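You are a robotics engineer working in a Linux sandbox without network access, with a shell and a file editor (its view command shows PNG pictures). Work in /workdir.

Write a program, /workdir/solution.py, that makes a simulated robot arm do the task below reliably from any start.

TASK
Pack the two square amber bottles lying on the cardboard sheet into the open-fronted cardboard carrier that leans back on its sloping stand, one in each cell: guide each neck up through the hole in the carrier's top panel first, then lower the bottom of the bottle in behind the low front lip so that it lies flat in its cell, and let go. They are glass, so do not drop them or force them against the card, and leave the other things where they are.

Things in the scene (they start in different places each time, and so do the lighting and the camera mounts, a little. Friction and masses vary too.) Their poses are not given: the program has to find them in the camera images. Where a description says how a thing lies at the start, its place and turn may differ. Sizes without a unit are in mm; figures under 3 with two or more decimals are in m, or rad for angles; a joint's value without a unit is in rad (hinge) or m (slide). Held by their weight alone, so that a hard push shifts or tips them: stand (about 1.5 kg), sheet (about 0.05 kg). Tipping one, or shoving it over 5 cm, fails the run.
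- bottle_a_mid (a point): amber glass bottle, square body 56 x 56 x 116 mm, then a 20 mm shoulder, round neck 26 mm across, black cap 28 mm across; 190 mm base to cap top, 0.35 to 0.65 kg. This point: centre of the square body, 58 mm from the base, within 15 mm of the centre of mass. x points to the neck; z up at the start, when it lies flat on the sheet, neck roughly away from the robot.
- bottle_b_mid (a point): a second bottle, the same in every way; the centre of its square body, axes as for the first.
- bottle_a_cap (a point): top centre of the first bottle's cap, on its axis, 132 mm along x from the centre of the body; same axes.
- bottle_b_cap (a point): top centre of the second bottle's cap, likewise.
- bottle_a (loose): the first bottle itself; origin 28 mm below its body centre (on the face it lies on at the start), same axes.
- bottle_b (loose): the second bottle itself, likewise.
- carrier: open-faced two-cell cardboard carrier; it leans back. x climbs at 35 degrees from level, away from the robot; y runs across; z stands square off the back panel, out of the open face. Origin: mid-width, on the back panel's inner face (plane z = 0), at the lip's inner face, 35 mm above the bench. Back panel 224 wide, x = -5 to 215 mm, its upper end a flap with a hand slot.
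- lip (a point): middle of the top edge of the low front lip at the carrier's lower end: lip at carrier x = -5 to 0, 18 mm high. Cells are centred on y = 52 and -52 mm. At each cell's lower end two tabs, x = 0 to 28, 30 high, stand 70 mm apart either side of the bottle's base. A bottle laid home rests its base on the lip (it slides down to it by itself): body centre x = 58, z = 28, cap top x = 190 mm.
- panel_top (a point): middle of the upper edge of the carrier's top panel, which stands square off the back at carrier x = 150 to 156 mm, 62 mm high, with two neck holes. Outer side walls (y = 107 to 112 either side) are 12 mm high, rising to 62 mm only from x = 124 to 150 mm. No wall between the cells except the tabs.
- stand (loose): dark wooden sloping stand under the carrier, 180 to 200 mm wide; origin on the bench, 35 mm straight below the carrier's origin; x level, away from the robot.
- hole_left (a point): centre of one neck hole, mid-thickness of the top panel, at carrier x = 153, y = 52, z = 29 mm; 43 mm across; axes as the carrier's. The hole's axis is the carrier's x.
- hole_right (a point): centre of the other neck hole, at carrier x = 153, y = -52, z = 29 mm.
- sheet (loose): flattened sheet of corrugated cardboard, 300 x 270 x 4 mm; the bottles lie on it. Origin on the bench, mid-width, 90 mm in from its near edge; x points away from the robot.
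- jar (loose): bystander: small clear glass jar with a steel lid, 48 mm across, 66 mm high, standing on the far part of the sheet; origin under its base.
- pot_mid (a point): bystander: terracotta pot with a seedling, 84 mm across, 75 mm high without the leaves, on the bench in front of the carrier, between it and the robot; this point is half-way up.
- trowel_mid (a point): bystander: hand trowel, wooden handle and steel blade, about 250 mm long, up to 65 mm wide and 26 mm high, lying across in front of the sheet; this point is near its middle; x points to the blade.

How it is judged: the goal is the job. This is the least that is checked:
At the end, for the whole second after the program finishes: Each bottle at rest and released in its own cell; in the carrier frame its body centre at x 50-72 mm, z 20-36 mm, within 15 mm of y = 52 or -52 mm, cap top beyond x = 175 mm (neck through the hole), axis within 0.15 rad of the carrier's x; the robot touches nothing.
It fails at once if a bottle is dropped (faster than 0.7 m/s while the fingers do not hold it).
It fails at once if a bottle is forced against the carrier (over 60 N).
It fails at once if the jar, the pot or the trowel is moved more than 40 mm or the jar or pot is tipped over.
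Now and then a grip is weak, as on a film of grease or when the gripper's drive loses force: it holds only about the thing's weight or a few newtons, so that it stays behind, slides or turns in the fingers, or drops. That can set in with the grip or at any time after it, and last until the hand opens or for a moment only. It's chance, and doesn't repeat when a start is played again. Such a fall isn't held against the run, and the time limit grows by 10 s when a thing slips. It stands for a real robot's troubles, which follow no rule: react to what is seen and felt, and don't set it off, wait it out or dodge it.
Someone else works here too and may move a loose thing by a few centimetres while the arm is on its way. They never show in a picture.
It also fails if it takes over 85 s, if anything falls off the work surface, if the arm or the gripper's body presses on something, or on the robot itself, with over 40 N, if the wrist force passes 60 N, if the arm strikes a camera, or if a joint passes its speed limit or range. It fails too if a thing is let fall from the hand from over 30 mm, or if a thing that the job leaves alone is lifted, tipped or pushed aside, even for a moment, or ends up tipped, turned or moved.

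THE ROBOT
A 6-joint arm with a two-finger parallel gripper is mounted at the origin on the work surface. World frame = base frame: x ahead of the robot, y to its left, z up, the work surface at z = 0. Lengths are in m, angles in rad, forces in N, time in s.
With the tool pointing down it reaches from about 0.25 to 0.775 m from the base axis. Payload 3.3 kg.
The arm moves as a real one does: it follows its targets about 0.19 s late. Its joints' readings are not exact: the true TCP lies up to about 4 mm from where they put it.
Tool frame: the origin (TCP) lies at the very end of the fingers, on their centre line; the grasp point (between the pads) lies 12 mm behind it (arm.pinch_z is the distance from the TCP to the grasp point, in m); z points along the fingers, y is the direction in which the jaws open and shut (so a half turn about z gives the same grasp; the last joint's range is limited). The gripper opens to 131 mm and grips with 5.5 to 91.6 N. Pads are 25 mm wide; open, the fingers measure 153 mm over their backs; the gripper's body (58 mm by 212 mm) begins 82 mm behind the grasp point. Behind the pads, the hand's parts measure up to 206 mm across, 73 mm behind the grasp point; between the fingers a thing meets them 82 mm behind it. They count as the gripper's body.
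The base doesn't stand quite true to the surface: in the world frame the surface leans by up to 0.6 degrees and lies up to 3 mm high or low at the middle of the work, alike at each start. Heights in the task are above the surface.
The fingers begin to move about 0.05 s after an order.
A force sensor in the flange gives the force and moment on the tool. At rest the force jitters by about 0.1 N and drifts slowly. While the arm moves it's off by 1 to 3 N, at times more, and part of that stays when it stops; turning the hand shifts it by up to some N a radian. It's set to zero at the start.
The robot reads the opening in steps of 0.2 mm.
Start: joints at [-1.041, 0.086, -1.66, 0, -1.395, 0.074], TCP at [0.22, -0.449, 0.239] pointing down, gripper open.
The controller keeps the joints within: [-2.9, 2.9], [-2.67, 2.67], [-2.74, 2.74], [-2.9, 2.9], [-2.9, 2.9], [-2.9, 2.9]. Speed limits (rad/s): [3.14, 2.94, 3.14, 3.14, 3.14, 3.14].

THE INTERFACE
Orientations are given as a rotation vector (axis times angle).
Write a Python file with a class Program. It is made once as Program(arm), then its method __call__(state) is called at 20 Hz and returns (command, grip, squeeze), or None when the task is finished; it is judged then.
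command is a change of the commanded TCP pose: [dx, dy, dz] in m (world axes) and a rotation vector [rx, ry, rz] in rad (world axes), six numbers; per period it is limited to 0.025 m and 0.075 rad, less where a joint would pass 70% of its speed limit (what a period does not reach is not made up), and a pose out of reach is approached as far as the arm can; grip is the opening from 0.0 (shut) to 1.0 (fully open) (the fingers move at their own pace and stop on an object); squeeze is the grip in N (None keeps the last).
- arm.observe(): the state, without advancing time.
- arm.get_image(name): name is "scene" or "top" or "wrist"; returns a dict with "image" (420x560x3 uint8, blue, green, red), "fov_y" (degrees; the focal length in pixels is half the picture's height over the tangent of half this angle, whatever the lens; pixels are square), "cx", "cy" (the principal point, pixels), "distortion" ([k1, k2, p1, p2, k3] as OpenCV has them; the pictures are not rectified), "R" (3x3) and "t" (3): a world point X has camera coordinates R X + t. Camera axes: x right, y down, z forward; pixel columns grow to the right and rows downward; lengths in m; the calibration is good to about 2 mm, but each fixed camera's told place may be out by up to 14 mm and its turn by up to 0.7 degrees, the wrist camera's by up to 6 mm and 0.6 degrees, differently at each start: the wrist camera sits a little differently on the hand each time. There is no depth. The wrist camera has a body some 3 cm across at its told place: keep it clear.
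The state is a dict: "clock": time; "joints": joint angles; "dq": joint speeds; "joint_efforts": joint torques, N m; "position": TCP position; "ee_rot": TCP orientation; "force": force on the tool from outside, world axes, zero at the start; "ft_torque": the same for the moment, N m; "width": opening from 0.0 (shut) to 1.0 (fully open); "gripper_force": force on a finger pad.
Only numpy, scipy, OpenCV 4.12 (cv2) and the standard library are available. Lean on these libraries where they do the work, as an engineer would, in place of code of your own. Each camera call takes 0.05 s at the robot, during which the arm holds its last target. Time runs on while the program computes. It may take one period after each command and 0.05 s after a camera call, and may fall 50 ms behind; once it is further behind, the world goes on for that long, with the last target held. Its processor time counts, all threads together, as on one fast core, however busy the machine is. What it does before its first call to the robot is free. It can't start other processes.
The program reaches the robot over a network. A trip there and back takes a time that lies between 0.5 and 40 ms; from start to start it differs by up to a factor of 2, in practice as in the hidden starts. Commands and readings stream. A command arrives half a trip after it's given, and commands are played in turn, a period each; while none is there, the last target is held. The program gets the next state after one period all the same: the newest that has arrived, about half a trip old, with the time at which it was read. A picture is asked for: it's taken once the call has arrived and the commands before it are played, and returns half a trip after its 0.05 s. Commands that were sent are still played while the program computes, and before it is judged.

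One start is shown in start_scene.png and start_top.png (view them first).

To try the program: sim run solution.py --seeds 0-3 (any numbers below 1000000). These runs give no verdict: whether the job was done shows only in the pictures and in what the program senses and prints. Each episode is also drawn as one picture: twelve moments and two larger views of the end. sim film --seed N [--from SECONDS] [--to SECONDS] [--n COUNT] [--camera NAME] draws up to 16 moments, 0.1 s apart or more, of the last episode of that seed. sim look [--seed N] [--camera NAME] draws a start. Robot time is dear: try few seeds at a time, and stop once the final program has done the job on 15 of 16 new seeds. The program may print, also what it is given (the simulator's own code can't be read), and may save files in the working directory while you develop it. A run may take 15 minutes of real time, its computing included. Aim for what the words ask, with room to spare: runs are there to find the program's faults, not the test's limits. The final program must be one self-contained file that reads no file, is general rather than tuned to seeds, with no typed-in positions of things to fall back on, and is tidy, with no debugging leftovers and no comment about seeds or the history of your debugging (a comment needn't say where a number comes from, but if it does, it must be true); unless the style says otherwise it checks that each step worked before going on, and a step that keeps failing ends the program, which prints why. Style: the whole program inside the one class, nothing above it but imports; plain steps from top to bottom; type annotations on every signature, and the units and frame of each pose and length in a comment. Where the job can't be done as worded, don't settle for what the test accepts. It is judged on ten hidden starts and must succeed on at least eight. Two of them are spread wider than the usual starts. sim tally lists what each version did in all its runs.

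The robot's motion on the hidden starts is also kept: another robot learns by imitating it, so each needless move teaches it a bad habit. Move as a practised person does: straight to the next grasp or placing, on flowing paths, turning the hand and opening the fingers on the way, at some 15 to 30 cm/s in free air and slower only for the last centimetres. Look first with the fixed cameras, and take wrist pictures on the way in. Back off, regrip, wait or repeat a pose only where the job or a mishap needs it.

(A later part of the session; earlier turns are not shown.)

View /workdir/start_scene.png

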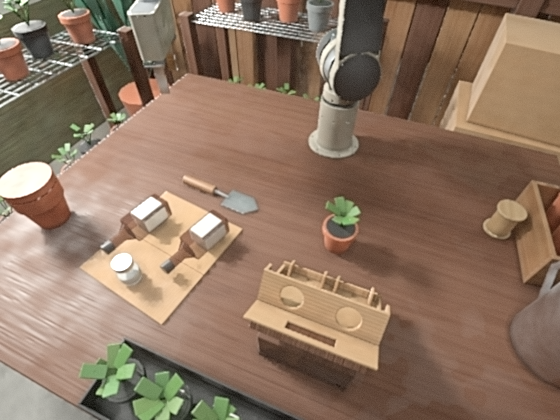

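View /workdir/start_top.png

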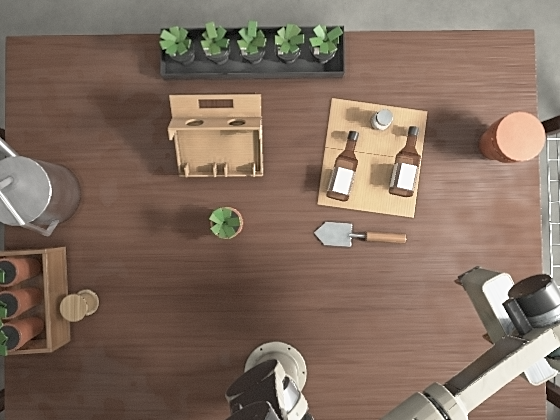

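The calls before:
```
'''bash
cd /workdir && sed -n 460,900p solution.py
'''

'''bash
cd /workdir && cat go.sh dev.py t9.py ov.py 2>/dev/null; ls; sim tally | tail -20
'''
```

```text

    def find_carrier(self, view: SimpleNamespace) -> Optional[ndarray]:
        """Searches the bench in front of the robot for the carrier, in tiles 0.2 m square."""
        tiles = [self.pose((x, y, self.CARRIER_Z), pitch=self.SLOPE)
                 for x, y in product((0.42, 0.62), (-0.4, -0.2, 0.0, 0.2, 0.4))]
        rough = [self.search(view, "carrier", tile, (0.1, 0.1, 0, 0, 0, 0.6), 0.014, 1)
                 for tile in tiles]
        fits = []
        for pose, _ in sorted(rough, key=lambda found: -found[1])[:3]:
            pose, score = self.search(view, "carrier", pose, (0.02, 0.02, 0, 0, 0, 0.15), 0.007)
            pose, share = self.refine(view, "carrier", pose, (0.02, 0.02, 0.001, 0.005, 0.005, 0.1))
            fits.append((score * share, pose))
        merit, pose = max(fits, key=lambda fit: fit[0])
        return pose if merit > 0.3 else None

    def find_bottles(self, view: SimpleNamespace, tilted: bool = False) -> list[ndarray]:
        """Tries a bottle under every white patch and returns those that fit, best first.

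        They are taken to lie flat on the sheet; with tilted, at any height and slope.
        """
        heights, pitches = ((0.03, 0.05, 0.07, 0.09, 0.11), (-0.3, 0, 0.3, 0.6, 0.9)) if tilted \
            else ((self.LYING_Z,), (0,))         # of the centre, m; rad
        sectors = np.linspace(-0.25 * np.pi, 1.75 * np.pi, 80, endpoint=False).reshape(4, -1)
        lies = np.array([[self.pose((0, 0, height), yaw, pitch) for yaw in yaws]
                         for height, pitch, yaws in product(heights, pitches, sectors)])
        labels = lies[..., :3, :] @ (0.5 * (self.LABEL_FROM + self.LABEL_TO), 0, self.LABEL_OUT, 1)
        eye, fits = view.pose[:3, 3], []
        for pixel in self.white_patches(view):
            ray = view.pose[:3, :3] @ np.linalg.solve(view.lens, (*pixel, 1))
            guesses = lies.copy()
            guesses[..., :3, 3] += eye + ray * (labels[..., 2:] - eye[2]) / ray[2] - labels
            for turned in guesses:
                likeness = self.likeness(view, turned)
                pose = turned[likeness.argmax()]
                if likeness.max() < (0.3 if self.is_flat(pose) else 0.6) or not self.is_possible(pose):
                    continue
                pose, _ = self.search(view, "bottle", pose, (0.012, 0.012, 0, 0, 0, 0.25), 0.004)
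                pose, share = self.refine(view, "bottle", pose, self.doubt_of(pose))
                likeness = self.likeness(view, pose[None])[0]
                if share > self.FAIR and likeness > 0.4 and self.is_possible(pose):
                    fits.append((share + 0.2 * likeness, pose))
        bottles: list[ndarray] = []
        for _, pose in sorted(fits, key=lambda fit: -fit[0]):
            if all(np.linalg.norm((pose - other)[:2, 3]) > 0.05 for other in bottles):
                bottles.append(pose)
        return bottles

    def is_flat(self, bottle: ndarray) -> bool:
        """Whether a bottle in this pose lies on the sheet or the bench."""
        return bool(bottle[2, 2] > np.cos(0.04) and bottle[2, 3] < self.LYING_Z + 0.012)

    def is_possible(self, bottle: ndarray) -> bool:
        """Whether a bottle in this pose stays above the bench."""
        underside = [(-0.058, 0, -self.HALF), (self.CAP_TOP, 0, -0.014)]  # m, bottle frame
        return bool(self.apply(bottle, underside)[:, 2].min() > -0.02)

    def white_patches(self, view: SimpleNamespace) -> list[ndarray]:
        """Centres (px) of the bright, colourless patches of about a label's size."""
        darkest, brightest = view.image.min(axis=2), view.image.max(axis=2)
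        scale = view.lens[0, 0] / (view.pose[2, 3] - self.LYING_Z - self.HALF)  # px per m
        label = 2 * self.LABEL_HALF * (self.LABEL_TO - self.LABEL_FROM) * scale ** 2
        patches: list[ndarray] = []
        for level in (215, 175, 135):
            white = ((darkest > level) & (darkest > 0.82 * brightest)).astype(np.uint8) & view.clear
            white = cv2.morphologyEx(white, cv2.MORPH_OPEN, np.ones((5, 5), np.uint8))
            _, _, stats, centres = cv2.connectedComponentsWithStats(white)
            patches += [centre for centre, area in zip(centres[1:], stats[1:, cv2.CC_STAT_AREA])
                        if 0.3 < area / label < 3
                        and all(np.linalg.norm(centre - other) > 0.012 * scale for other in patches)]
        return patches

    def likeness(self, view: SimpleNamespace, poses: ndarray) -> ndarray:
        """For each of some bottle poses, how well (0 to 1) label, neck and cap show their colours."""
        shares = []
        for xs, half, z, test in (               # spots in m, bottle frame, and their colour test
                ((-0.034, -0.008, 0.018), 0.014, 0.028, lambda light, red: (light > 130) & (red < 0.2)),
                ((0.068, 0.082, 0.096), 0.008, 0.005, lambda light, red: (light < 160) & (red > 0.3)),
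                ((0.114, 0.12, 0.126), 0.008, 0.005, lambda light, red: (light < 150) & (red < 0.25))):
            points = np.array(list(product(xs, (-half, 0, half), (z,))))
            points = points @ poses[:, :3, :3].swapaxes(1, 2) + poses[:, None, :3, 3]
            pixels = self.project(view, points)
            colour = cv2.remap(view.image, pixels.astype(np.float32), None, cv2.INTER_LINEAR,
                               borderValue=(np.nan,) * 3)
            shares.append(test(colour[..., 1], 1 - colour[..., 0] / (colour[..., 2] + 1)).mean(axis=1))
        return np.cbrt(np.prod(shares, axis=0))

    def doubt_of(self, bottle: ndarray) -> tuple:
        """Standard errors (m, rad) of a free bottle's pose: small where the bench holds it."""
        if self.is_flat(bottle):
            return 0.02, 0.02, 0.003, 0.008, 0.008, 0.1
        return 0.02, 0.02, 0.03, 0.2, 0.2, 0.1

    def track_bottle(self, view: SimpleNamespace, index: int) -> float:
        """Updates a free bottle's pose; returns how far off it was (m), inf if it is not seen."""
        known = self.bottles[index]
        self.hide(view, self.bottles[1 - index], self.GLASS)
        pose = self.locate(view, "bottle", known, self.doubt_of(known), (0.055, 0.055, 0, 0, 0, 0.35))
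        if pose is None:
            return np.inf
        self.bottles[index] = pose
        return self.apart(pose, known)

    def track_carrier(self, view: SimpleNamespace, index: int) -> float:
        """Updates the carrier's pose; returns how far off it was (m), inf if it is not seen."""
        known = self.carrier
        self.hide(view, self.bottles[1 - index], self.GLASS)
        self.hide(view, self.bottles[index] if self.held is None
                  else view.pose @ np.linalg.inv(self.mount) @ self.held, self.GLASS)
        if not 0 < self.project(view, self.apply(known, (0.02, 0, 0)))[0] < view.clear.shape[1]:
            return np.inf                        # less than half of it is in the picture
        pose = self.locate(view, "carrier", known, (0.02, 0.02, 0.003, 0.007, 0.007, 0.1),
                           (0.055, 0.055, 0, 0, 0, 0.25))
        if pose is None:
            return np.inf
        self.carrier = pose
        return self.apart(pose, known)

    def track_held(self, view: SimpleNamespace) -> float:
        """Updates the bottle's pose in the hand; returns how far it has slipped (m).

        Closing the fingers shifts it sideways; a slip slides it or turns it about the pads.
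        """
        view = SimpleNamespace(**{**vars(view), "pose": self.mount})
        known, ends = self.held, [(0, 0, 0), (self.CAP_TOP, 0, 0)]
        guess, _ = self.search(view, "bottle", known, (0, 0.008, 0, 0, 0, 0.04), 0.002, 1)
        best, best_share = self.refine(view, "bottle", guess, (0.005, 0.005, 0.003, 0.005, 0.02, 0.03))
        for reach, step in (((0.008, 0, 0.010, 0, 0.16, 0), 0.002),  # m and rad, hand frame
                            ((0.030, 0, 0.025, 0, 0.80, 0), 0.004)):
            if best_share > self.GOOD:
                break
            pose, _ = self.search(view, "bottle", best, reach, step, 2)
            pose, share = self.refine(view, "bottle", pose, (0.02, 0.005, 0.02, 0.005, 0.2, 0.03))
            if share > best_share + 0.08:        # a slip is believed only on clear evidence
                best, best_share = pose, share
        if best_share < self.FAIR:
            raise self.Mishap("the bottle is not seen in the hand")
        self.held = best
        if self.apart(best, self.gripped) > 0.025:
            raise self.Mishap("the bottle has slipped far in the fingers")
        return float(np.abs(self.apply(best - known, ends)[:, ::2]).max())

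    # ------------------------------------------------------------------ fitting models to pictures

    def look(self, camera: str) -> SimpleNamespace:
        """Takes a picture: rectified image, lens matrix, camera pose, mask of usable pixels."""
        shot = self.arm.get_image(camera)
        rows, columns = shot["image"].shape[:2]
        focal = rows / 2 / np.tan(np.radians(shot["fov_y"]) / 2)
        lens = np.array([[focal, 0, shot["cx"]], [0, focal, shot["cy"]], [0, 0, 1]])
        if camera not in self.lenses:
            self.lenses[camera] = cv2.initUndistortRectifyMap(
                lens, np.array(shot["distortion"]), None, lens, (columns, rows), cv2.CV_32FC1)
        maps = [m[:self.WRIST_ROWS] if camera == "wrist" else m for m in self.lenses[camera]]
        image = cv2.remap(shot["image"].astype(np.float32), *maps, cv2.INTER_LINEAR)
        to_camera = self.pose(shot["t"])
        to_camera[:3, :3] = shot["R"]
        view = SimpleNamespace(image=image, lens=lens, pose=np.linalg.inv(to_camera),
                               clear=np.ones(image.shape[:2], np.uint8))
        if camera == "wrist":
            hand = view.pose @ np.linalg.inv(self.mount)
            for side in (-1, 1):
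                finger = self.pose((0, side * (self.state["width"] * self.STROKE / 2 + 0.007), 0))
                self.hide(view, hand @ finger, self.FINGER)
        return view

    def hide(self, view: SimpleNamespace, pose: ndarray, boxes: ndarray) -> None:
        """Masks out the pixels covered by boxes (m, in the frame of pose)."""
        for low, high in boxes:
            corners = self.apply(pose, list(product(*zip(low - 0.002, high + 0.002))))
            pixels = self.project(view, corners).clip(-3000, 3000).astype(np.int32)
            cv2.fillConvexPoly(view.clear, cv2.convexHull(pixels), 0)

    def locate(self, view: SimpleNamespace, thing: str, known: ndarray, doubt: Sequence[float],
               reach: Sequence[float]) -> Optional[ndarray]:
        """Fits a thing where it was known to be; if that is not convincing, searches within reach
        (m, rad), at first all over and then by quarters. None if nothing fits."""
        best, best_share = self.refine(view, thing, known, doubt)
        areas, enough = [(np.zeros(6), reach)], self.FAIR
        if np.linalg.norm(self.trail[1][:3] - self.trail[0][:3]) > 0.2 * self.PERIOD:
            enough -= 0.12                       # blurred at this speed; a slower picture follows
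        else:
            part = np.array(reach) * (0.6, 0.6, 0, 1, 1, 1)
            areas += [(np.r_[i, j, 0, 0, 0, 0] * part, part) for i, j in product((-1, 1), repeat=2)]
        for offset, span in areas:
            if best_share > self.GOOD:
                break
            pose, _ = self.search(view, thing, self.nudge(known, offset), span, 0.007)
            pose, share = self.refine(view, thing, pose, doubt)
            agreed = self.apart(pose, best) < 0.003
            if share > best_share:
                best, best_share = pose, share
            if agreed and best_share > enough:
                break
        return best if best_share > enough else None

    def search(self, view: SimpleNamespace, thing: str, pose: ndarray, reach: Sequence[float],
               step: float, levels: int = 3) -> tuple[ndarray, float]:
        """Grid search round a pose for the best contrast across the model's edges.

        reach is the range of shift (m) and turn (rad) along the view's reference axes; step (m)
        is the first grid's pitch, halved at each level. Returns the pose and its score.
        """
        blue, green, red = cv2.split(view.image)
        light = 3 * cv2.log(green + 20)
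        if thing == "carrier":                   # card is yellower than what lies behind it
            signed_map, plain_map, middle = (green - 0.85 * blue) / 25, light, (0.1, 0, 0.02)
        else:                                    # labels are bright; amber is dark and reddish
            signed_map, plain_map, middle = light, (2 * green - red) / 40, (0.035, 0, 0.02)
        camera = view.lens @ np.linalg.inv(view.pose)[:3]
        for _ in range(levels):
            points, across, signed = self.edges(view, thing, pose)
            centred = pose @ self.pose(middle)   # turns are about the thing's middle
            scale = view.lens[0, 0] / np.linalg.norm(view.pose[:3, 3] - centred[:3, 3])  # px per m
            pixels = self.project(view, self.apply(pose, points))
            beyond = pixels - np.clip(pixels, 0, view.clear.shape[::-1])
            usable = np.linalg.norm(beyond, axis=1) <= scale * max(reach[:3])
            usable &= signed | (thing == "bottle" or step < 0.005)  # thin walls need a fine grid
            pitches = step * np.array([1, 1, 1, 25, 10, 10])
            counts = np.round(reach / pitches)
            grid = [pitch * np.arange(-n, n + 1) for pitch, n in zip(pitches, counts)]
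            shifts, turns = np.array(list(product(*grid[:3]))), np.array(list(product(*grid[3:])))
            origins = ((centred[:3, 3] + shifts) @ camera[:, :3].T + camera[:, 3]).astype(np.float32)
            scores = np.zeros((len(turns), len(shifts)))
            for image, is_signed in ((signed_map, True), (plain_map, False)):
                chosen = np.flatnonzero(usable & (signed == is_signed))
                chosen = chosen[::1 + len(chosen) // 90]
                if len(chosen) == 0:
                    continue
                image = cv2.GaussianBlur(image, (0, 0), max(0.6, 0.35 * step * scale))
                image[view.clear == 0] = np.nan
                gap = max(0.7 * step, 1 / scale) * across[chosen]
                probes = np.vstack([points[chosen] + gap, points[chosen] - gap]) - middle
                for score, turn in zip(scores, Rotation.from_rotvec(turns).as_matrix()):
                    offsets = (probes @ (camera[:, :3] @ turn @ pose[:3, :3]).T).astype(np.float32)
                    u, v, w = (origins[:, i, None] + offsets[:, i] for i in range(3))
                    value = cv2.remap(image, u / w, v / w, cv2.INTER_LINEAR, borderValue=np.nan)
                    contrast = np.subtract(*np.hsplit(value, 2))
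                    contrast = contrast if is_signed else np.abs(contrast)
                    score += np.nansum(contrast / (0.5 + np.abs(contrast)), axis=1) / len(chosen)
            turn, shift = np.unravel_index(scores.argmax(), scores.shape)
            centred = self.nudge(centred, np.r_[shifts[shift], turns[turn]])
            pose = centred @ self.pose(np.negative(middle))
            reach, step = np.minimum(reach, 1.5 * pitches), step / 2
        return pose, float(scores.max())

    def refine(self, view: SimpleNamespace, thing: str, guess: ndarray,
               doubt: Sequence[float]) -> tuple[ndarray, float]:
        """Pulls the model's edges on to the picture's by reweighted least squares.

        doubt is the guess's standard error (3 shifts in m, 3 turns in rad). Returns the pose and
        the share of the model's visible edge points that then lie on an edge in the picture.
        """
        image = cv2.GaussianBlur(view.image, (0, 0), 0.7)
        points, across, _ = self.edges(view, thing, guess)
        pose, prior = guess, np.diag(1 / np.square(doubt))
        offsets, rows = np.arange(-8, 8.1, 0.5), np.arange(len(points))  # px across an edge
        rounds = 3 if doubt[4] > 0.1 else 1      # an unknown tilt settles slowly
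        for window in rounds * (5, 4, 3, 2, 2, 1.5):  # px; how far off an edge is still believed
            pixels = self.project(view, self.apply(pose, points))
            normals = self.unit(self.project(view, self.apply(pose, points + 1e-4 * across)) - pixels)
            tracks = (pixels[:, None] + offsets[:, None] * normals[:, None]).astype(np.float32)
            clear = cv2.remap(view.clear, tracks[:, 10:23], None, cv2.INTER_NEAREST).all(axis=1)
            profile = cv2.remap(image, tracks, None, cv2.INTER_LINEAR, borderMode=cv2.BORDER_REPLICATE)
            slope = np.linalg.norm(profile[:, 2:] - profile[:, :-2], axis=2)
            before, here, after = slope[:, :-2], slope[:, 1:-1], slope[:, 2:]
            peaks = np.minimum(here / 20, 1) * ((here >= before) & (here > after) & (here > 3))
            best = rows, (peaks * np.exp(-0.5 * (offsets[2:-2] / window) ** 2)).argmax(axis=1)
            bend = np.maximum((2 * here - before - after)[best], 1e-3)
            miss = offsets[2:-2][best[1]] + 0.25 * (after - before)[best] / bend
            weight = clear * peaks[best] / (1 + (2 * miss / window) ** 2) ** 2
            nudged = np.array([self.apply(self.nudge(pose, d), points) for d in 1e-5 * np.eye(6)])
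            jacobian = ((self.project(view, nudged) - pixels) * normals).sum(axis=2) / 1e-5
            pose = self.nudge(pose, np.linalg.solve(
                (jacobian * weight) @ jacobian.T + prior,
                jacobian @ (weight * miss) + prior @ self.change(pose, guess)))
        matched = (weight > 0) & (np.abs(miss) < 1.2)
        endwise = np.abs(across[:, 0]) > 0.4     # edges across the thing count as much as along it
        shares = [(matched & group).sum() / max((clear & group).sum(), 25)
                  for group in (endwise, ~endwise)]
        return pose, float(np.mean(shares))

    def edges(self, view: SimpleNamespace, thing: str, pose: ndarray) -> tuple[ndarray, ...]:
        """A thing's visible edge points (m, its own frame), unit vectors across the edges, and
        flags for those whose vector is known to point to the brighter, or yellower, side."""
        eye = self.apply(np.linalg.inv(pose), view.pose[:3, 3])
        return self.carrier_edges(eye) if thing == "carrier" else self.bottle_edges(eye)

    def carrier_edges(self, eye: ndarray) -> tuple[ndarray, ...]:
        """The edges seen from eye (m, carrier frame); on the outline, vectors point to the card."""
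        distance = np.linalg.norm(self.card_points - eye, axis=1)
        seen = (1 - self.cast(eye, self.card_points)) * distance < 0.001
        points = self.card_points[seen]
        across = self.unit(np.cross(self.card_tangents[seen], points - eye))
        ahead, behind = (np.isfinite(self.cast(eye, points + d * across)) for d in (0.001, -0.001))
        return points, np.where(ahead[:, None], across, -across), ahead != behind

    def cast(self, eye: ndarray, targets: ndarray) -> ndarray:
        """The share of the way from eye to each target (carrier frame) before card is met."""
        inverse = 1 / (targets - eye + 1e-12).T[:, None]
        low, high = ((self.CARD[:, i] - eye).T[:, :, None] * inverse for i in (0, 1))
        enter, leave = np.minimum(low, high).max(axis=0), np.maximum(low, high).min(axis=0)
        return np.where(enter < leave, enter, np.inf).min(axis=0)

    def bottle_edges(self, eye: ndarray) -> tuple[ndarray, ...]:
        """The labels' borders, the glass's outline and the cap's, from eye (m, bottle frame)."""
        axis = np.array([1.0, 0, 0])
        labels, outline = [], []                 # (points, tangent, direction to the bright side)
        for face in np.array([[0, 0, 1.0], [0, 1, 0], [0, 0, -1], [0, -1, 0]]):
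            centre, side = self.LABEL_OUT * face, self.LABEL_HALF * np.cross(axis, face)
            if face @ self.unit(eye - centre) > 0.55:
                low, high = centre + self.LABEL_FROM * axis, centre + self.LABEL_TO * axis
                labels += [(self.line(low + s, high + s, 0.006), axis, -s) for s in (side, -side)]
                labels += [(self.line(end - side, end + side, 0.004), side, centre - end)
                           for end in (low, high)]
        toward = self.unit(eye * (0, 1, 1))
        side = np.cross(axis, toward)
        corners = np.array(list(product((0,), (-1, 1), (-1, 1)))) * (self.HALF - self.ROUNDS[0, 2])
        for sign in (-1, 1):
            corner = corners[np.argmax(sign * self.unit((corners - eye) * (0, 1, 1)) @ side)]
            for centre, (x0, x1, r0, r1) in zip((corner, 0, 0, 0), self.ROUNDS):
                ray = (eye - centre) * (0, 1, 1)
                sine = (r0 + (r1 - r0) * (eye[0] - x0) / (x1 - x0)) / np.linalg.norm(ray)
                sine, ray = np.clip(sine, -1, 1), self.unit(ray)
                out = sine * ray + sign * np.sqrt(1 - sine ** 2) * np.cross(axis, ray)
                low, high = centre + x0 * axis + r0 * out, centre + x1 * axis + r1 * out
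                outline.append((self.line(low, high, 0.03 * np.sqrt(x1 - x0)), high - low, out))
        angles = np.linspace(-1, 1, 9)[:, None]
        ring = self.ROUNDS[3, 2] * (np.cos(angles) * toward + np.sin(angles) * side)
        outline.append((self.CAP_FROM * axis + ring, np.cross(axis, ring), -axis))
        outline.append((self.CAP_TOP * axis + ring * np.sign(self.CAP_TOP - eye[0]),
                        np.cross(axis, ring), axis))
        points, tangents, bright = np.hstack([np.broadcast_arrays(*p) for p in labels + outline])
        across = self.unit(np.cross(tangents, points - eye))
        across *= np.sign((across * bright).sum(axis=1, keepdims=True))
        return points, across, np.arange(len(points)) < sum(len(part[0]) for part in labels)

    def box_edges(self, boxes: ndarray, spacing: float) -> tuple[ndarray, ndarray]:
        """Points spacing m apart on the edges of a solid made of boxes, and their tangents."""
        parts = []
        for box, axis, i, j in product(boxes, range(3), (0, 1), (0, 1)):
            ends = box.copy()
            ends[:, axis - 1], ends[:, axis - 2] = box[i, axis - 1], box[j, axis - 2]
            parts.append(np.broadcast_arrays(self.line(*ends, spacing), np.eye(3)[axis]))
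        points, tangents = np.hstack(parts)
        filled = np.zeros(len(points), int)      # of the four quadrants round an edge: 1 or 3
        for i, j in product((-5e-4, 5e-4), repeat=2):
            probes = (points + i * np.roll(tangents, 1, 1) + j * np.roll(tangents, 2, 1))[:, None]
            filled += ((probes >= boxes[:, 0]) & (probes <= boxes[:, 1])).all(axis=2).any(axis=1)
        return points[filled % 2 == 1], tangents[filled % 2 == 1]

    # ------------------------------------------------------------------ geometry

    def project(self, view: SimpleNamespace, points: ndarray) -> ndarray:
        """Pixels (column, row) of points given in the frame of the view's pose."""
        rays = self.apply(np.linalg.inv(view.pose), points) @ view.lens.T
        return rays[..., :2] / np.maximum(rays[..., 2:], 1e-3)

    def apart(self, a: ndarray, b: ndarray) -> float:
        """How far (m) two poses differ, at the origin or a neck's length along x."""
        ends = [(0, 0, 0), (self.CAP_TOP, 0, 0)]
        return float(np.linalg.norm(self.apply(a, ends) - self.apply(b, ends), axis=1).max())

    def to_pose(self, vector: ndarray) -> ndarray:
        """The pose for x, y, z (m) and yaw, pitch, roll (rad)."""
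        return self.pose(vector[:3], *vector[3:])

    @staticmethod
    def to_vector(pose: ndarray) -> ndarray:
        """x, y, z, yaw, pitch, roll; the yaw is kept within the last joint's range."""
        yaw, dip, roll = Rotation.from_matrix(pose[:3, :3]).as_euler("ZYX")
        outward = np.arctan2(pose[1, 3], pose[0, 3])
        turn = np.clip((yaw - outward + np.pi) % (2 * np.pi) - np.pi, -2.8, 2.8)
        return np.r_[pose[:3, 3], outward + turn, -dip, roll]

    @staticmethod
    def pose(position: Sequence[float], yaw: float = 0, pitch: float = 0, roll: float = 0) -> ndarray:
        """A pose from a position (m) and angles (rad); a positive pitch raises the x axis."""
        pose = np.eye(4)
        pose[:3, :3] = Rotation.from_euler("ZYX", (yaw, -pitch, roll)).as_matrix()
        pose[:3, 3] = position
        return pose

    @staticmethod
    def nudge(pose: ndarray, change: ndarray) -> ndarray:
        """The pose shifted by change[:3] and turned about its origin by the vector change[3:]."""
        moved = pose.copy()
        moved[:3, :3] = Rotation.from_rotvec(change[3:]).as_matrix() @ pose[:3, :3]
        moved[:3, 3] += change[:3]
        return moved

    @staticmethod
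    def change(start: ndarray, goal: ndarray) -> ndarray:
        """The nudge that takes start to goal."""
        turn = Rotation.from_matrix(goal[:3, :3] @ start[:3, :3].T).as_rotvec()
        return np.r_[goal[:3, 3] - start[:3, 3], turn]

    @staticmethod
    def apply(pose: ndarray, points: Any) -> ndarray:
        """Points (m) taken from the pose's own frame into the frame it is given in."""
        return np.asarray(points) @ pose[:3, :3].T + pose[:3, 3]

    @staticmethod
    def line(start: ndarray, end: ndarray, spacing: float) -> ndarray:
        """Points about spacing m apart between two ends."""
        count = max(1, round(np.linalg.norm(end - start) / spacing))
        return start + (end - start) * (np.arange(count)[:, None] + 0.5) / count

    @staticmethod
    def unit(vectors: ndarray) -> ndarray:
        return vectors / np.maximum(np.linalg.norm(vectors, axis=-1, keepdims=True), 1e-9)
```

```text
#!/bin/bash
cd /workdir; ./run.sh $1 $2 | tee /tmp/out | grep -v -e 'printed:' ; python3 an.py $(grep ' tag ' /tmp/out | awk '{print $2}') | tr -d "',"
from collections import deque
from itertools import product
from types import SimpleNamespace
from typing import Any, Generator, Optional, Sequence

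import cv2
import numpy as np
from numpy import ndarray
from scipy.spatial.transform import Rotation


class Program:
    """Packs two bottles into the sloping carrier: neck through the hole, then base behind the lip.

    Lengths are in m, angles in rad, forces in N, times in s, unless a comment says otherwise.
    A pose is a 4x4 matrix, in the world frame unless a comment says otherwise. The frames:
      carrier: origin at the lip's inner face; x up the back panel, z out of the open face.
      bottle:  origin at the centre of the square body; x to the neck, z out of the upper face.
      hand:    origin at the TCP; x to the wrist camera's side, z back up the fingers.
    Things are found by fitting the edges of their models to the pictures.
    """

    Steps = Generator[tuple, None, Any]  # yields one (command, grip, squeeze) per period

    class Mishap(Exception):
        """A step did not work; the bottle in question has to be found and taken anew."""

    class Bump(Mishap):
        """The wrist felt a contact, and the arm has been stopped."""

    # The carrier as boxes [low corner, high corner]; carrier frame, written in mm.
    CARD = np.array([
        [[-5, -112, -5], [180, 112, 0]], [[203, -112, -5], [215, 112, 0]],    # back panel
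        [[180, 43, -5], [203, 112, 0]], [[180, -112, -5], [203, -43, 0]],     # beside the slot
        [[-5, -112, 0], [0, 112, 18]], [[150, -112, 0], [156, 112, 62]],      # lip, top panel
        [[0, 107, 0], [124, 112, 12]], [[0, -112, 0], [124, -107, 12]],       # low side walls
        [[124, 107, 0], [150, 112, 62]], [[124, -112, 0], [150, -107, 62]],   # high side walls
        [[0, 12, 0], [28, 17, 30]], [[0, -17, 0], [28, -12, 30]],             # inner tabs
        [[0, 87, 0], [28, 92, 30]], [[0, -92, 0], [28, -87, 30]]]) / 1000     # outer tabs
    SLOPE = np.radians(35)                       # of the carrier's x axis from level
    CARRIER_Z = 0.035                            # m, carrier origin above the bench
    CELL_Y, HOLE_X, HOLE_Z = 0.052, 0.153, 0.029  # m, carrier frame

    # The bottle; m, bottle frame.
    GLASS = np.array([[[-0.058, -0.028, -0.028], [0.070, 0.028, 0.028]],      # body
                      [[0.070, -0.014, -0.014], [0.132, 0.014, 0.014]]])      # neck and cap
    ROUNDS = np.array([[-0.052, 0.052, 0.0057, 0.0057],   # from x, to x, radius at each: corner,
                       [0.061, 0.076, 0.0245, 0.0145],    # shoulder,
                       [0.081, 0.106, 0.0129, 0.0129],    # neck
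                       [0.109, 0.130, 0.0134, 0.0134]])   # and cap
    HALF, CAP_FROM, CAP_TOP = 0.028, 0.1086, 0.132
    LABEL_FROM, LABEL_TO, LABEL_HALF, LABEL_OUT = -0.0413, 0.0246, 0.0204, 0.0285
    BALANCE_X = 0.012                            # about where its centre of mass lies
    LYING_Z = 0.032                              # m, its centre above the bench, on the sheet

    # The hand.
    STROKE, OPEN_TO_PICK, OPEN_TO_RELEASE = 0.131, 0.092, 0.076  # m between the pads
    SQUEEZE = 60.0                               # N
    HAND = np.array([[[-0.029, -0.106, 0.084], [0.029, 0.106, 0.400]],        # m, hand frame: body,
                     [[0.050, -0.017, 0.165], [0.084, 0.017, 0.400]],         # camera and fingers,
                     [[-0.013, 0.044, 0.0], [0.013, 0.057, 0.084]],           # with the room they
                     [[-0.013, -0.057, 0.0], [0.013, -0.044, 0.084]]])        # sweep on the way in
    FINGER = np.array([[[-0.013, -0.005, 0.0], [0.013, 0.005, 0.084]]])       # m, from its own tip
    WRIST_ROWS = 272                             # px; below this the hand fills the wrist picture

    PERIOD = 0.05                                # s
    FAST, BRISK, STEADY, NEAR, SLOW, CREEP = 0.28, 0.18, 0.13, 0.11, 0.055, 0.04  # m/s
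    LEVER = 0.27                                 # m; a turn of 1 rad takes as long as this much way
    FIRM, LIGHT = (16.0, 3.0), (7.0, 1.0)        # N, N m: change at the wrist that means contact
    ENTRY_TILT = 0.45                            # rad from the carrier's x, as the cap nears a hole
    TRAVEL_Z = 0.20                              # m; above everything on the work area
    GOOD, FAIR = 0.80, 0.66                      # share of a model's edges found in a picture
    TRIES = 4

    def __init__(self, arm: Any) -> None:
        cv2.setNumThreads(1)
        self.arm = arm
        self.card_points, self.card_tangents = self.box_edges(self.CARD, 0.007)  # carrier frame
        self.lenses: dict[str, tuple] = {}
        self.blend = np.hanning(11)[1:-1] / np.hanning(11).sum()  # rounds the path's corners
        self.state = arm.observe()
        self.sent = self.hand_now()              # the hand pose last commanded
        self.trail = deque([self.to_vector(self.sent)] * len(self.blend), len(self.blend))
        self.felt: deque = deque(maxlen=20)      # the last second's wrist forces and moments
        self.opening = self.STROKE               # m, ordered between the pads
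        self.mount = np.eye(4)                   # wrist camera, hand frame
        self.carrier = np.eye(4)
        self.bottles: list[ndarray] = []         # where each was last seen, or left
        self.cells: list[float] = []             # m, carrier y of the free cells, next one first
        self.held: Optional[ndarray] = None      # the gripped bottle, hand frame
        self.gripped = np.eye(4)                 # the same, as it was when the fingers closed
        self.patience = 0                        # periods of too light a grip still put up with
        self.steps = self.job()

    def __call__(self, state: dict) -> Optional[tuple]:
        self.state = state
        return next(self.steps, None)

    # ------------------------------------------------------------------ the job

    def job(self) -> Steps:
        """The bottle nearer the carrier goes to the far cell, so neither passes over the other."""
        try:
            self.survey()
            side = np.sign(self.in_carrier(self.bottles[0])[1, 3])
            self.cells = [-side * self.CELL_Y, side * self.CELL_Y]
            for index in range(2):
                yield from self.pack(index)
                self.cells.pop(0)
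            print("Both bottles are packed.")
        except self.Mishap as why:
            print(f"Giving up: {why}.")
            self.held = None
        yield from self.settle(None)

    def survey(self) -> None:
        """Finds the carrier and both bottles from above, before the arm moves."""
        self.mount = np.linalg.inv(self.hand_now()) @ self.look("wrist").pose
        for _ in range(self.TRIES):
            view = self.look("top")
            carrier, bottles = self.find_carrier(view), self.find_bottles(view)
            if carrier is not None and len(bottles) >= 2:
                self.carrier = carrier
                self.bottles = sorted(bottles[:2], key=lambda b: abs(self.in_carrier(b)[1, 3]))
                return
        raise self.Mishap("the top camera does not show the carrier and two bottles")

    def pack(self, index: int) -> Steps:
        """Brings one bottle home to the first free cell, starting afresh after a mishap."""
        for _ in range(self.TRIES):
            try:
                yield from self.pick(index)
                if not self.is_threaded(self.bottles[index]):
                    yield from self.carry(index)
                yield from self.insert(index)
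                yield from self.release(index)
                return
            except self.Mishap as why:
                self.report(why)
            yield from self.recover(index)
            if self.is_home(self.bottles[index]):
                return
        raise self.Mishap(f"a bottle is still not packed after {self.TRIES} tries")

    def pick(self, index: int) -> Steps:
        """Comes down on the bottle, correcting the way by wrist pictures, and grips it.

        The waypoints are offsets in m in the bottle frame.
        """
        self.opening = self.OPEN_TO_PICK
        if np.linalg.norm(self.bottles[index][:3, 3] - self.state["position"]) > 0.12:
            above = self.level(self.bottles[index] @ self.pose((self.BALANCE_X, 0, 0.17)))
            yield from self.go(above, self.FAST)
            yield from self.go(self.bottles[index] @ self.pose((self.BALANCE_X, 0, 0.11)), self.BRISK)
            view = self.look("wrist")
            self.track_bottle(view, index)
            self.track_carrier(view, index)

        for _ in range(self.TRIES):
            grasp = self.choose_grasp(index)     # hand, bottle frame
            yield from self.go(self.bottles[index] @ self.pose((0, 0, 0.055)) @ grasp, self.STEADY)
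            if self.track_bottle(self.look("wrist"), index) < 0.012:
                break
        else:
            raise self.Mishap("the wrist camera gets no steady sight of the bottle")

        yield from self.go(self.bottles[index] @ grasp, self.NEAR, self.LIGHT)
        yield from self.settle(self.LIGHT, 0.008)
        self.opening = 0.0
        for _ in range(15):
            yield from self.tick(None)
            if self.state["gripper_force"] > 0.7 * self.SQUEEZE:
                break
        else:
            raise self.Mishap("the grip does not tighten")
        self.held = self.gripped = np.linalg.inv(self.hand_now()) @ self.bottles[index]
        self.patience = 3
        self.check_grip()

    def carry(self, index: int) -> Steps:
        """Lifts the bottle and swings it in front of the top panel, above its cell."""
        start = self.bottles[index]
        yield from self.bring(self.lifted(start), self.BRISK)
        beside = np.clip(self.in_carrier(start)[1, 3], -0.18, 0.18)  # m, carrier y
        yield from self.bring(self.over_carrier(beside), self.FAST)
        view = self.look("wrist")
        if self.track_held(view) > 0.006:
            raise self.Mishap("the bottle slipped as it was lifted")
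        self.track_carrier(view, index)
        yield from self.bring(self.over_carrier(self.cells[0]), self.FAST)
        self.sight(index)

    def insert(self, index: int) -> Steps:
        """Threads the neck and lays the bottle down; after a knock, eases off and aims again."""
        for _ in range(self.TRIES):
            try:
                if not self.is_threaded(self.hand_now() @ self.held):
                    yield from self.line_up(index)
                    yield from self.bring(self.threaded(0.014, 0.30), self.SLOW, self.LIGHT)
                yield from self.lay_down()
                return
            except self.Bump as why:
                self.report(why)
            yield from self.ease_off(index)
        raise self.Mishap("the bottle keeps catching on the carrier")

    def line_up(self, index: int) -> Steps:
        """Brings the cap before its hole, with the base still high enough to clear the pot."""
        lower = self.pose((0, 0, -0.002))        # m, bottle frame; the trailing arm runs high here
        for _ in range(self.TRIES):
            yield from self.bring(self.threaded(-0.028, self.ENTRY_TILT) @ lower, self.NEAR)
            if self.sight(index) < 0.007:
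                yield from self.bring(self.threaded(-0.012, self.ENTRY_TILT) @ lower,
                                      self.SLOW, self.LIGHT)
                return
            self.stop()
        raise self.Mishap("the wrist camera gets no steady sight of the carrier")

    def lay_down(self) -> Steps:
        """Slides the neck on until the base is past the lip, then pivots it down about the hole."""
        yield from self.bring(self.threaded(0.047, 0.23), self.NEAR, self.LIGHT)
        try:
            yield from self.bring(self.threaded(0.047, 0.09), self.SLOW, self.LIGHT)
            off_the_lip = self.home() @ self.pose((0.005, 0, 0))  # it slides the last 5 mm itself
            yield from self.bring(off_the_lip, self.CREEP, self.LIGHT)
            yield from self.settle(self.LIGHT)
        except self.Bump:
            if not self.is_home(self.hand_now() @ self.held):
                raise

    def release(self, index: int) -> Steps:
        """Lets go, draws back along the fingers and checks that the bottle lies in its cell."""
        yield from self.let_go(index)
        yield from self.go(self.hand_now() @ self.pose((0, 0, 0.12)), self.BRISK)
        self.bottles[index] = self.home()
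        seen = np.isfinite(self.track_bottle(self.look("wrist"), index))
        if not (seen and self.is_home(self.bottles[index])):
            raise self.Mishap("the bottle is not seen lying in its cell")

    def let_go(self, index: int) -> Steps:
        """Notes where the held bottle is left, and opens the fingers just clear of it."""
        self.bottles[index] = self.hand_now() @ self.held
        self.held = None
        yield from self.open_to(self.OPEN_TO_RELEASE)

    def open_to(self, opening: float) -> Steps:
        """Orders an opening (m) and waits until the pads stand wider than a bottle."""
        self.opening = opening
        for _ in range(20):
            yield from self.tick(None)
            if self.state["width"] * self.STROKE > 2 * self.HALF + 0.008:
                return
        raise self.Mishap("the fingers do not open")

    def sight(self, index: int) -> float:
        """Checks the held bottle and the carrier in one picture; returns the correction (m)."""
        view = self.look("wrist")
        return self.track_held(view) + self.track_carrier(view, index)

    def check_grip(self) -> None:
        """Raises a Mishap if the opening (m) or the pad force (N) is not that of a sound grip."""
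        if abs(self.state["width"] * self.STROKE - 2 * self.HALF) > 0.005:
            self.held = None
            raise self.Mishap("the bottle is not between the pads")
        if self.state["gripper_force"] < 0.4 * self.SQUEEZE:
            self.patience -= 1
            # Once over the carrier, the cell is nearer than the way back.
            if self.patience == 0 and abs(self.in_carrier(self.hand_now())[1, 3]) > 0.15:
                raise self.Mishap("the grip has lost its force")

    # ------------------------------------------------------------------ mishaps

    def report(self, why: Exception) -> None:
        print(f"At {self.state['clock']:.1f} s {why}.")

    def ease_off(self, index: int) -> Steps:
        """Takes a fresh look after a knock, and draws the bottle a little way back and up."""
        yield from self.settle(None)
        self.sight(index)
        bottle = self.hand_now() @ self.held
        if self.is_threaded(bottle):
            depth = self.apply(self.in_carrier(bottle), (self.CAP_TOP, 0, 0))[0] - self.HOLE_X
            yield from self.bring(self.threaded(min(depth, 0.045), 0.30), self.SLOW, None)
< truncated lines 286-762 >
...0), np.maximum(low, high).min(axis=0)
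        return np.where(enter < leave, enter, np.inf).min(axis=0)

    def bottle_edges(self, eye: ndarray) -> tuple[ndarray, ...]:
        """The labels' borders, the glass's outline and the cap's, from eye (m, bottle frame)."""
        axis = np.array([1.0, 0, 0])
        labels, outline = [], []                 # (points, tangent, direction to the bright side)
        for face in np.array([[0, 0, 1.0], [0, 1, 0], [0, 0, -1], [0, -1, 0]]):
            centre, side = self.LABEL_OUT * face, self.LABEL_HALF * np.cross(axis, face)
            if face @ self.unit(eye - centre) > 0.55:
                low, high = centre + self.LABEL_FROM * axis, centre + self.LABEL_TO * axis
                labels += [(self.line(low + s, high + s, 0.006), axis, -s) for s in (side, -side)]
                labels += [(self.line(end - side, end + side, 0.004), side, centre - end)
                           for end in (low, high)]
        toward = self.unit(eye * (0, 1, 1))
        side = np.cross(axis, toward)
        corners = np.array(list(product((0,), (-1, 1), (-1, 1)))) * (self.HALF - self.ROUNDS[0, 2])
        for sign in (-1, 1):
            corner = corners[np.argmax(sign * self.unit((corners - eye) * (0, 1, 1)) @ side)]
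            for centre, (x0, x1, r0, r1) in zip((corner, 0, 0, 0), self.ROUNDS):
                ray = (eye - centre) * (0, 1, 1)
                sine = (r0 + (r1 - r0) * (eye[0] - x0) / (x1 - x0)) / np.linalg.norm(ray)
                sine, ray = np.clip(sine, -1, 1), self.unit(ray)
                out = sine * ray + sign * np.sqrt(1 - sine ** 2) * np.cross(axis, ray)
                low, high = centre + x0 * axis + r0 * out, centre + x1 * axis + r1 * out
                outline.append((self.line(low, high, 0.03 * np.sqrt(x1 - x0)), high - low, out))
        angles = np.linspace(-1, 1, 9)[:, None]
        ring = self.ROUNDS[3, 2] * (np.cos(angles) * toward + np.sin(angles) * side)
        outline.append((self.CAP_FROM * axis + ring, np.cross(axis, ring), -axis))
        outline.append((self.CAP_TOP * axis + ring * np.sign(self.CAP_TOP - eye[0]),
                        np.cross(axis, ring), axis))
        points, tangents, bright = np.hstack([np.broadcast_arrays(*p) for p in labels + outline])
        across = self.unit(np.cross(tangents, points - eye))
        across *= np.sign((across * bright).sum(axis=1, keepdims=True))
        return points, across, np.arange(len(points)) < sum(len(part[0]) for part in labels)

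    def box_edges(self, boxes: ndarray, spacing: float) -> tuple[ndarray, ndarray]:
        """Points spacing m apart on the edges of a solid made of boxes, and their tangents."""
        parts = []
        for box, axis, i, j in product(boxes, range(3), (0, 1), (0, 1)):
            ends = box.copy()
            ends[:, axis - 1], ends[:, axis - 2] = box[i, axis - 1], box[j, axis - 2]
            parts.append(np.broadcast_arrays(self.line(*ends, spacing), np.eye(3)[axis]))
        points, tangents = np.hstack(parts)
        filled = np.zeros(len(points), int)      # of the four quadrants round an edge: 1 or 3
        for i, j in product((-5e-4, 5e-4), repeat=2):
            probes = (points + i * np.roll(tangents, 1, 1) + j * np.roll(tangents, 2, 1))[:, None]
            filled += ((probes >= boxes[:, 0]) & (probes <= boxes[:, 1])).all(axis=2).any(axis=1)
        return points[filled % 2 == 1], tangents[filled % 2 == 1]

    # ------------------------------------------------------------------ geometry

    def project(self, view: SimpleNamespace, points: ndarray) -> ndarray:
        """Pixels (column, row) of points given in the frame of the view's pose."""
        rays = self.apply(np.linalg.inv(view.pose), points) @ view.lens.T
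        return rays[..., :2] / np.maximum(rays[..., 2:], 1e-3)

    def apart(self, a: ndarray, b: ndarray) -> float:
        """How far (m) two poses differ, at the origin or a neck's length along x."""
        ends = [(0, 0, 0), (self.CAP_TOP, 0, 0)]
        return float(np.linalg.norm(self.apply(a, ends) - self.apply(b, ends), axis=1).max())

    def to_pose(self, vector: ndarray) -> ndarray:
        """The pose for x, y, z (m) and yaw, pitch, roll (rad)."""
        return self.pose(vector[:3], *vector[3:])

    @staticmethod
    def to_vector(pose: ndarray) -> ndarray:
        """x, y, z, yaw, pitch, roll; the yaw is kept within the last joint's range."""
        yaw, dip, roll = Rotation.from_matrix(pose[:3, :3]).as_euler("ZYX")
        outward = np.arctan2(pose[1, 3], pose[0, 3])
        turn = np.clip((yaw - outward + np.pi) % (2 * np.pi) - np.pi, -2.8, 2.8)
        return np.r_[pose[:3, 3], outward + turn, -dip, roll]

    @staticmethod
    def pose(position: Sequence[float], yaw: float = 0, pitch: float = 0, roll: float = 0) -> ndarray:
        """A pose from a position (m) and angles (rad); a positive pitch raises the x axis."""
        pose = np.eye(4)
        pose[:3, :3] = Rotation.from_euler("ZYX", (yaw, -pitch, roll)).as_matrix()
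        pose[:3, 3] = position
        return pose

    @staticmethod
    def nudge(pose: ndarray, change: ndarray) -> ndarray:
        """The pose shifted by change[:3] and turned about its origin by the vector change[3:]."""
        moved = pose.copy()
        moved[:3, :3] = Rotation.from_rotvec(change[3:]).as_matrix() @ pose[:3, :3]
        moved[:3, 3] += change[:3]
        return moved

    @staticmethod
    def change(start: ndarray, goal: ndarray) -> ndarray:
        """The nudge that takes start to goal."""
        turn = Rotation.from_matrix(goal[:3, :3] @ start[:3, :3].T).as_rotvec()
        return np.r_[goal[:3, 3] - start[:3, 3], turn]

    @staticmethod
    def apply(pose: ndarray, points: Any) -> ndarray:
        """Points (m) taken from the pose's own frame into the frame it is given in."""
        return np.asarray(points) @ pose[:3, :3].T + pose[:3, 3]

    @staticmethod
    def line(start: ndarray, end: ndarray, spacing: float) -> ndarray:
        """Points about spacing m apart between two ends."""
        count = max(1, round(np.linalg.norm(end - start) / spacing))
        return start + (end - start) * (np.arange(count)[:, None] + 0.5) / count

    @staticmethod
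    def unit(vectors: ndarray) -> ndarray:
        return vectors / np.maximum(np.linalg.norm(vectors, axis=-1, keepdims=True), 1e-9)


import pickle, time, os
Base = Program
class Program(Base):
    def __init__(self, arm):
        self.tag = os.urandom(3).hex(); print('tag', self.tag)
        self.f = open(f'data/r_{self.tag}.pkl', 'wb'); self.fits = []
        me = self
        class A:
            pinch_z = arm.pinch_z
            observe = staticmethod(arm.observe)
            @staticmethod
            def get_image(n):
                d = arm.get_image(n); me.dump('pic', dict(d, name=n, clock=me.state['clock'], carrier=me.carrier, bottles=list(me.bottles), held=me.held)); return d
        Base.__init__(self, A)
    def dump(self, k, d): pickle.dump((k, d), self.f); self.f.flush()
    def __call__(self, s):
        self.dump('st', dict(s, sent=self.sent, held=self.held, carrier=self.carrier, opening=self.opening)); return Base.__call__(self, s)
    def refine(self, *a):
        r = Base.refine(self, *a); self.fits.append(round(r[1] * 100)); return r
    def sh(self, T):
        return np.round(np.r_[T[:3, 3] * 1000, np.degrees(Rotation.from_matrix(T[:3, :3]).as_euler('ZYX'))], 1).tolist()
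    def note(self, n, r, T):
        self.dump('note', f"{self.state['clock']:5.2f} {n} d={r*1000:.1f} {self.fits} {self.sh(T)}"); self.fits = []; return r
    def track_bottle(self, v, i):
        self.fits = []; r = Base.track_bottle(self, v, i)
        if len(self.cells) and abs(self.in_carrier(self.bottles[i])[1, 3]) < .1: print('in cell', self.sh(self.in_carrier(self.bottles[i])), self.fits)
        return self.note('bottle', r, self.bottles[i])
    def track_carrier(self, v, i): r = Base.track_carrier(self, v, i); return self.note('carrier', r, self.carrier)
    def track_held(self, v):
        r = np.nan
        try: r = Base.track_held(self, v); return r
        finally: self.note('held', r, self.held)
    def job(self):
        yield from Base.job(self)
        self.arm.get_image('top'); self.arm.get_image('scene')
    def survey(self):
        self.arm.get_image('scene'); Base.survey(self)
MODE='incell'

Dev = Program
class Program(Dev):
    done = False
    def once(self, m):
        if MODE == m and not self.done: self.done = True; return True
    def leave(self, pose, via=None):
        if via is not None: yield from self.bring(via, self.FAST)
        yield from self.bring(pose @ self.pose((0, 0, .04)), self.BRISK)
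        try:
            yield from self.bring(pose, self.CREEP, self.LIGHT); yield from self.settle(self.LIGHT)
        except self.Bump: pass
        self.held, self.opening = None, .08
        for _ in range(10): yield from self.tick(None)
        yield from self.go(self.hand_now() @ self.pose((0, 0, .12)), self.BRISK)
        yield from self.bring_hand()
        raise self.Mishap('STAGED drop')
    def bring_hand(self):
        yield from self.go(self.over_carrier(self.cells[0]), self.BRISK); yield from self.settle(None)
    def carry(self, index):
        if self.once('limp'):
            self.lim = True
            try: yield from Dev.carry(self, index)
            finally: pass
            return
        if self.once('bench'):
            yield from self.bring(self.bottles[index] @ self.pose((0, 0, .17)), self.BRISK)
            s = np.sign(self.in_carrier(self.bottles[index])[1, 3])
            T = self.level(self.carrier) @ self.pose((-.27, s * .05, -.007), yaw=s * 1.3)
            yield from self.leave(T, T @ self.pose((0, 0, .18)))
        yield from Dev.carry(self, index)
        if self.once('across'):
            yield from self.leave(self.cap_at(.125, self.cells[0] * .5, .022, .2) @ self.pose((0, 0, 0), yaw=0.0))
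        if self.once('far'):
            raise self.Mishap('STAGED far slip')
        if self.once('moved'):
            self.carrier = self.nudge(self.carrier, np.r_[-.02, .03, 0, 0, 0, .08])
    lim = False
    def __call__(self, s):
        r = Dev.__call__(self, s)
        if self.held is None: self.lim = False
        return (r[0], r[1], 5.5) if r is not None and self.lim else r
    def lay_down(self):
        if self.once('lip'):
            yield from self.bring(self.threaded(.028, .2), self.SLOW)
            yield from self.bring(self.threaded(.028, .12), self.CREEP); yield from self.settle(None); return
        yield from Dev.lay_down(self)
        if self.once('incell'):
            self.held, self.opening = None, .07
            for _ in range(6): yield from self.tick(None)
            raise self.Mishap('STAGED loss in the cell')
    def line_up(self, index):
        yield from Dev.line_up(self, index)
        if self.once('miss'): self.carrier = self.nudge(self.carrier, np.r_[0, .0, .0, 0, 0, 0]) @ self.pose((0, .025, 0))
    n = 0
    def track_bottle(self, v, i):
        r = Dev.track_bottle(self, v, i); self.n += 1
        if MODE == 'moved' and self.n == 1: self.bottles[i] = self.nudge(self.bottles[i], np.r_[-.025, .03, 0, 0, 0, .15])
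        if MODE == 'late' and self.n <= 2: self.bottles[i] = self.nudge(self.bottles[i], np.r_[-.01, .035, 0, 0, 0, 0]); r = 0.
        return r
from lg import *
R=load('b35f44'); H=None
for d in R['pic']:
    if d['held'] is None or d['clock']>14: continue
    p.state=min(R['st'],key=lambda s:abs(s['clock']-d['clock'])); w=view(d)
    p.held=d['held'] if d['clock']<9 or H is None else H; H=p.held if d['clock']>9 else None; t=time.process_time(); r=p.track_held(w); t=time.process_time()-t
    print(d['clock'],r*1000,show(p.held),p.refine(SimpleNamespace(**{**vars(w),'pose':p.mount}),'bottle',p.held,[1e-5]*6)[1],t)
rng=np.random.default_rng(0); E=[]
for tag in ['6f97b8','e59c59','8b164f','725520','4a3ab6','ddfe89']:
    R=load(tag)
    for d,nx in zip(R['pic'],R['pic'][1:]):
        if d['held'] is None or nx['held'] is None: continue
        p.state=min(R['st'],key=lambda s:abs(s['clock']-d['clock'])); w=view(d)
        for amp in (.3,1):
            p.held=p.nudge(nx['held'],rng.uniform(-1,1,6)*[.012,0,.015,0,.25,0]*amp)
            try: p.track_held(w); E.append(np.linalg.norm(p.apply(p.held-nx['held'],(.132,0,0)))*1000)
            except Exception as e: E.append(99)
print(np.sort(E[::2]),np.sort(E[1::2]))
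from lg import *
def ov(tag,t,what,f=2):
    D=load(tag); i=int(np.argmin([abs(d['clock']-t) for d in D['pic']])); d=D['pic'][i]; w=view(d)
    nx=D['pic'][min(i+1,len(D['pic'])-1)]
    items=[]
    if 'c' in what: items.append(('carrier',nx['carrier']))
    if 'h' in what: items.append(('bottle',w.pose@np.linalg.inv(p.mount)@d['held']))
    if '0' in what: items.append(('bottle',d['bottles'][0]))
    if '1' in what: items.append(('bottle',d['bottles'][1]))
    return cv2.putText(draw(w,items,f)[:272*f],f"{tag} {d['clock']:.2f}",(5,20),0,.6,(0,255,255),2)
if __name__=='__main__':
    sheet([ov(a.split(':')[0],float(a.split(':')[1]),a.split(':')[2]) for a in sys.argv[1:]],2)
an.py
collect.py
data
dev.py
ed.py
go.sh
lg.py
off.py
ov.py
pics
probe.py
run.sh
solution.py
st.sh
stage.txt
start_scene.png
start_top.png
t1.py
t10.py
t11.py
t12.py
t13.py
t2.py
t3.py
t4.py
t5.py
t6.py
t7.py
t8.py
t9.py
vis.py
wrap.txt
versions 1-9: 25 runs
version 10, dev.py: 1 runs, on seeds 5; peak wrist force 9 N, highest fall 1 mm, largest shift of a thing to be left alone 0 mm
version 11, dev.py: 1 runs, on seeds 6; peak wrist force 7 N, highest fall 1 mm, largest shift of a thing to be left alone 0 mm
version 12, dev.py: 1 runs, on seeds 20; peak wrist force 7 N, highest fall 1 mm, largest shift of a thing to be left alone 0 mm
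version 13, dev.py: 1 runs, on seeds 2; peak wrist force 6 N, highest fall 0 mm, largest shift of a thing to be left alone 0 mm
version 14, dev.py: 1 runs, on seeds 3; peak wrist force 12 N, highest fall 5 mm, largest shift of a thing to be left alone 1 mm
version 15, dev.py: 1 runs, on seeds 4; peak wrist force 11 N, highest fall 3 mm, largest shift of a thing to be left alone 16 mm
version 16, dev.py: 1 runs, on seeds 2; peak wrist force 6 N, highest fall 0 mm, largest shift of a thing to be left alone 0 mm
version 17, dev.py: 1 runs, on seeds 22; peak wrist force 7 N, highest fall 3 mm, largest shift of a thing to be left alone 0 mm
version 18, dev.py: 1 runs, on seeds 2; peak wrist force 8 N, highest fall 1 mm, largest shift of a thing to be left alone 0 mm
version 19, dev.py: 1 runs, on seeds 22; peak wrist force 71 N, highest fall 0 mm, largest shift of a thing to be left alone 0 mm
version 20, dev.py: 1 runs, on seeds 24; peak wrist force 8 N, highest fall 1 mm, largest shift of a thing to be left alone 0 mm
version 21, solution.py as it stands: 16 runs, on seeds 100-115; peak wrist force 8 N, highest fall 12 mm, largest shift of a thing to be left alone 0 mm
```

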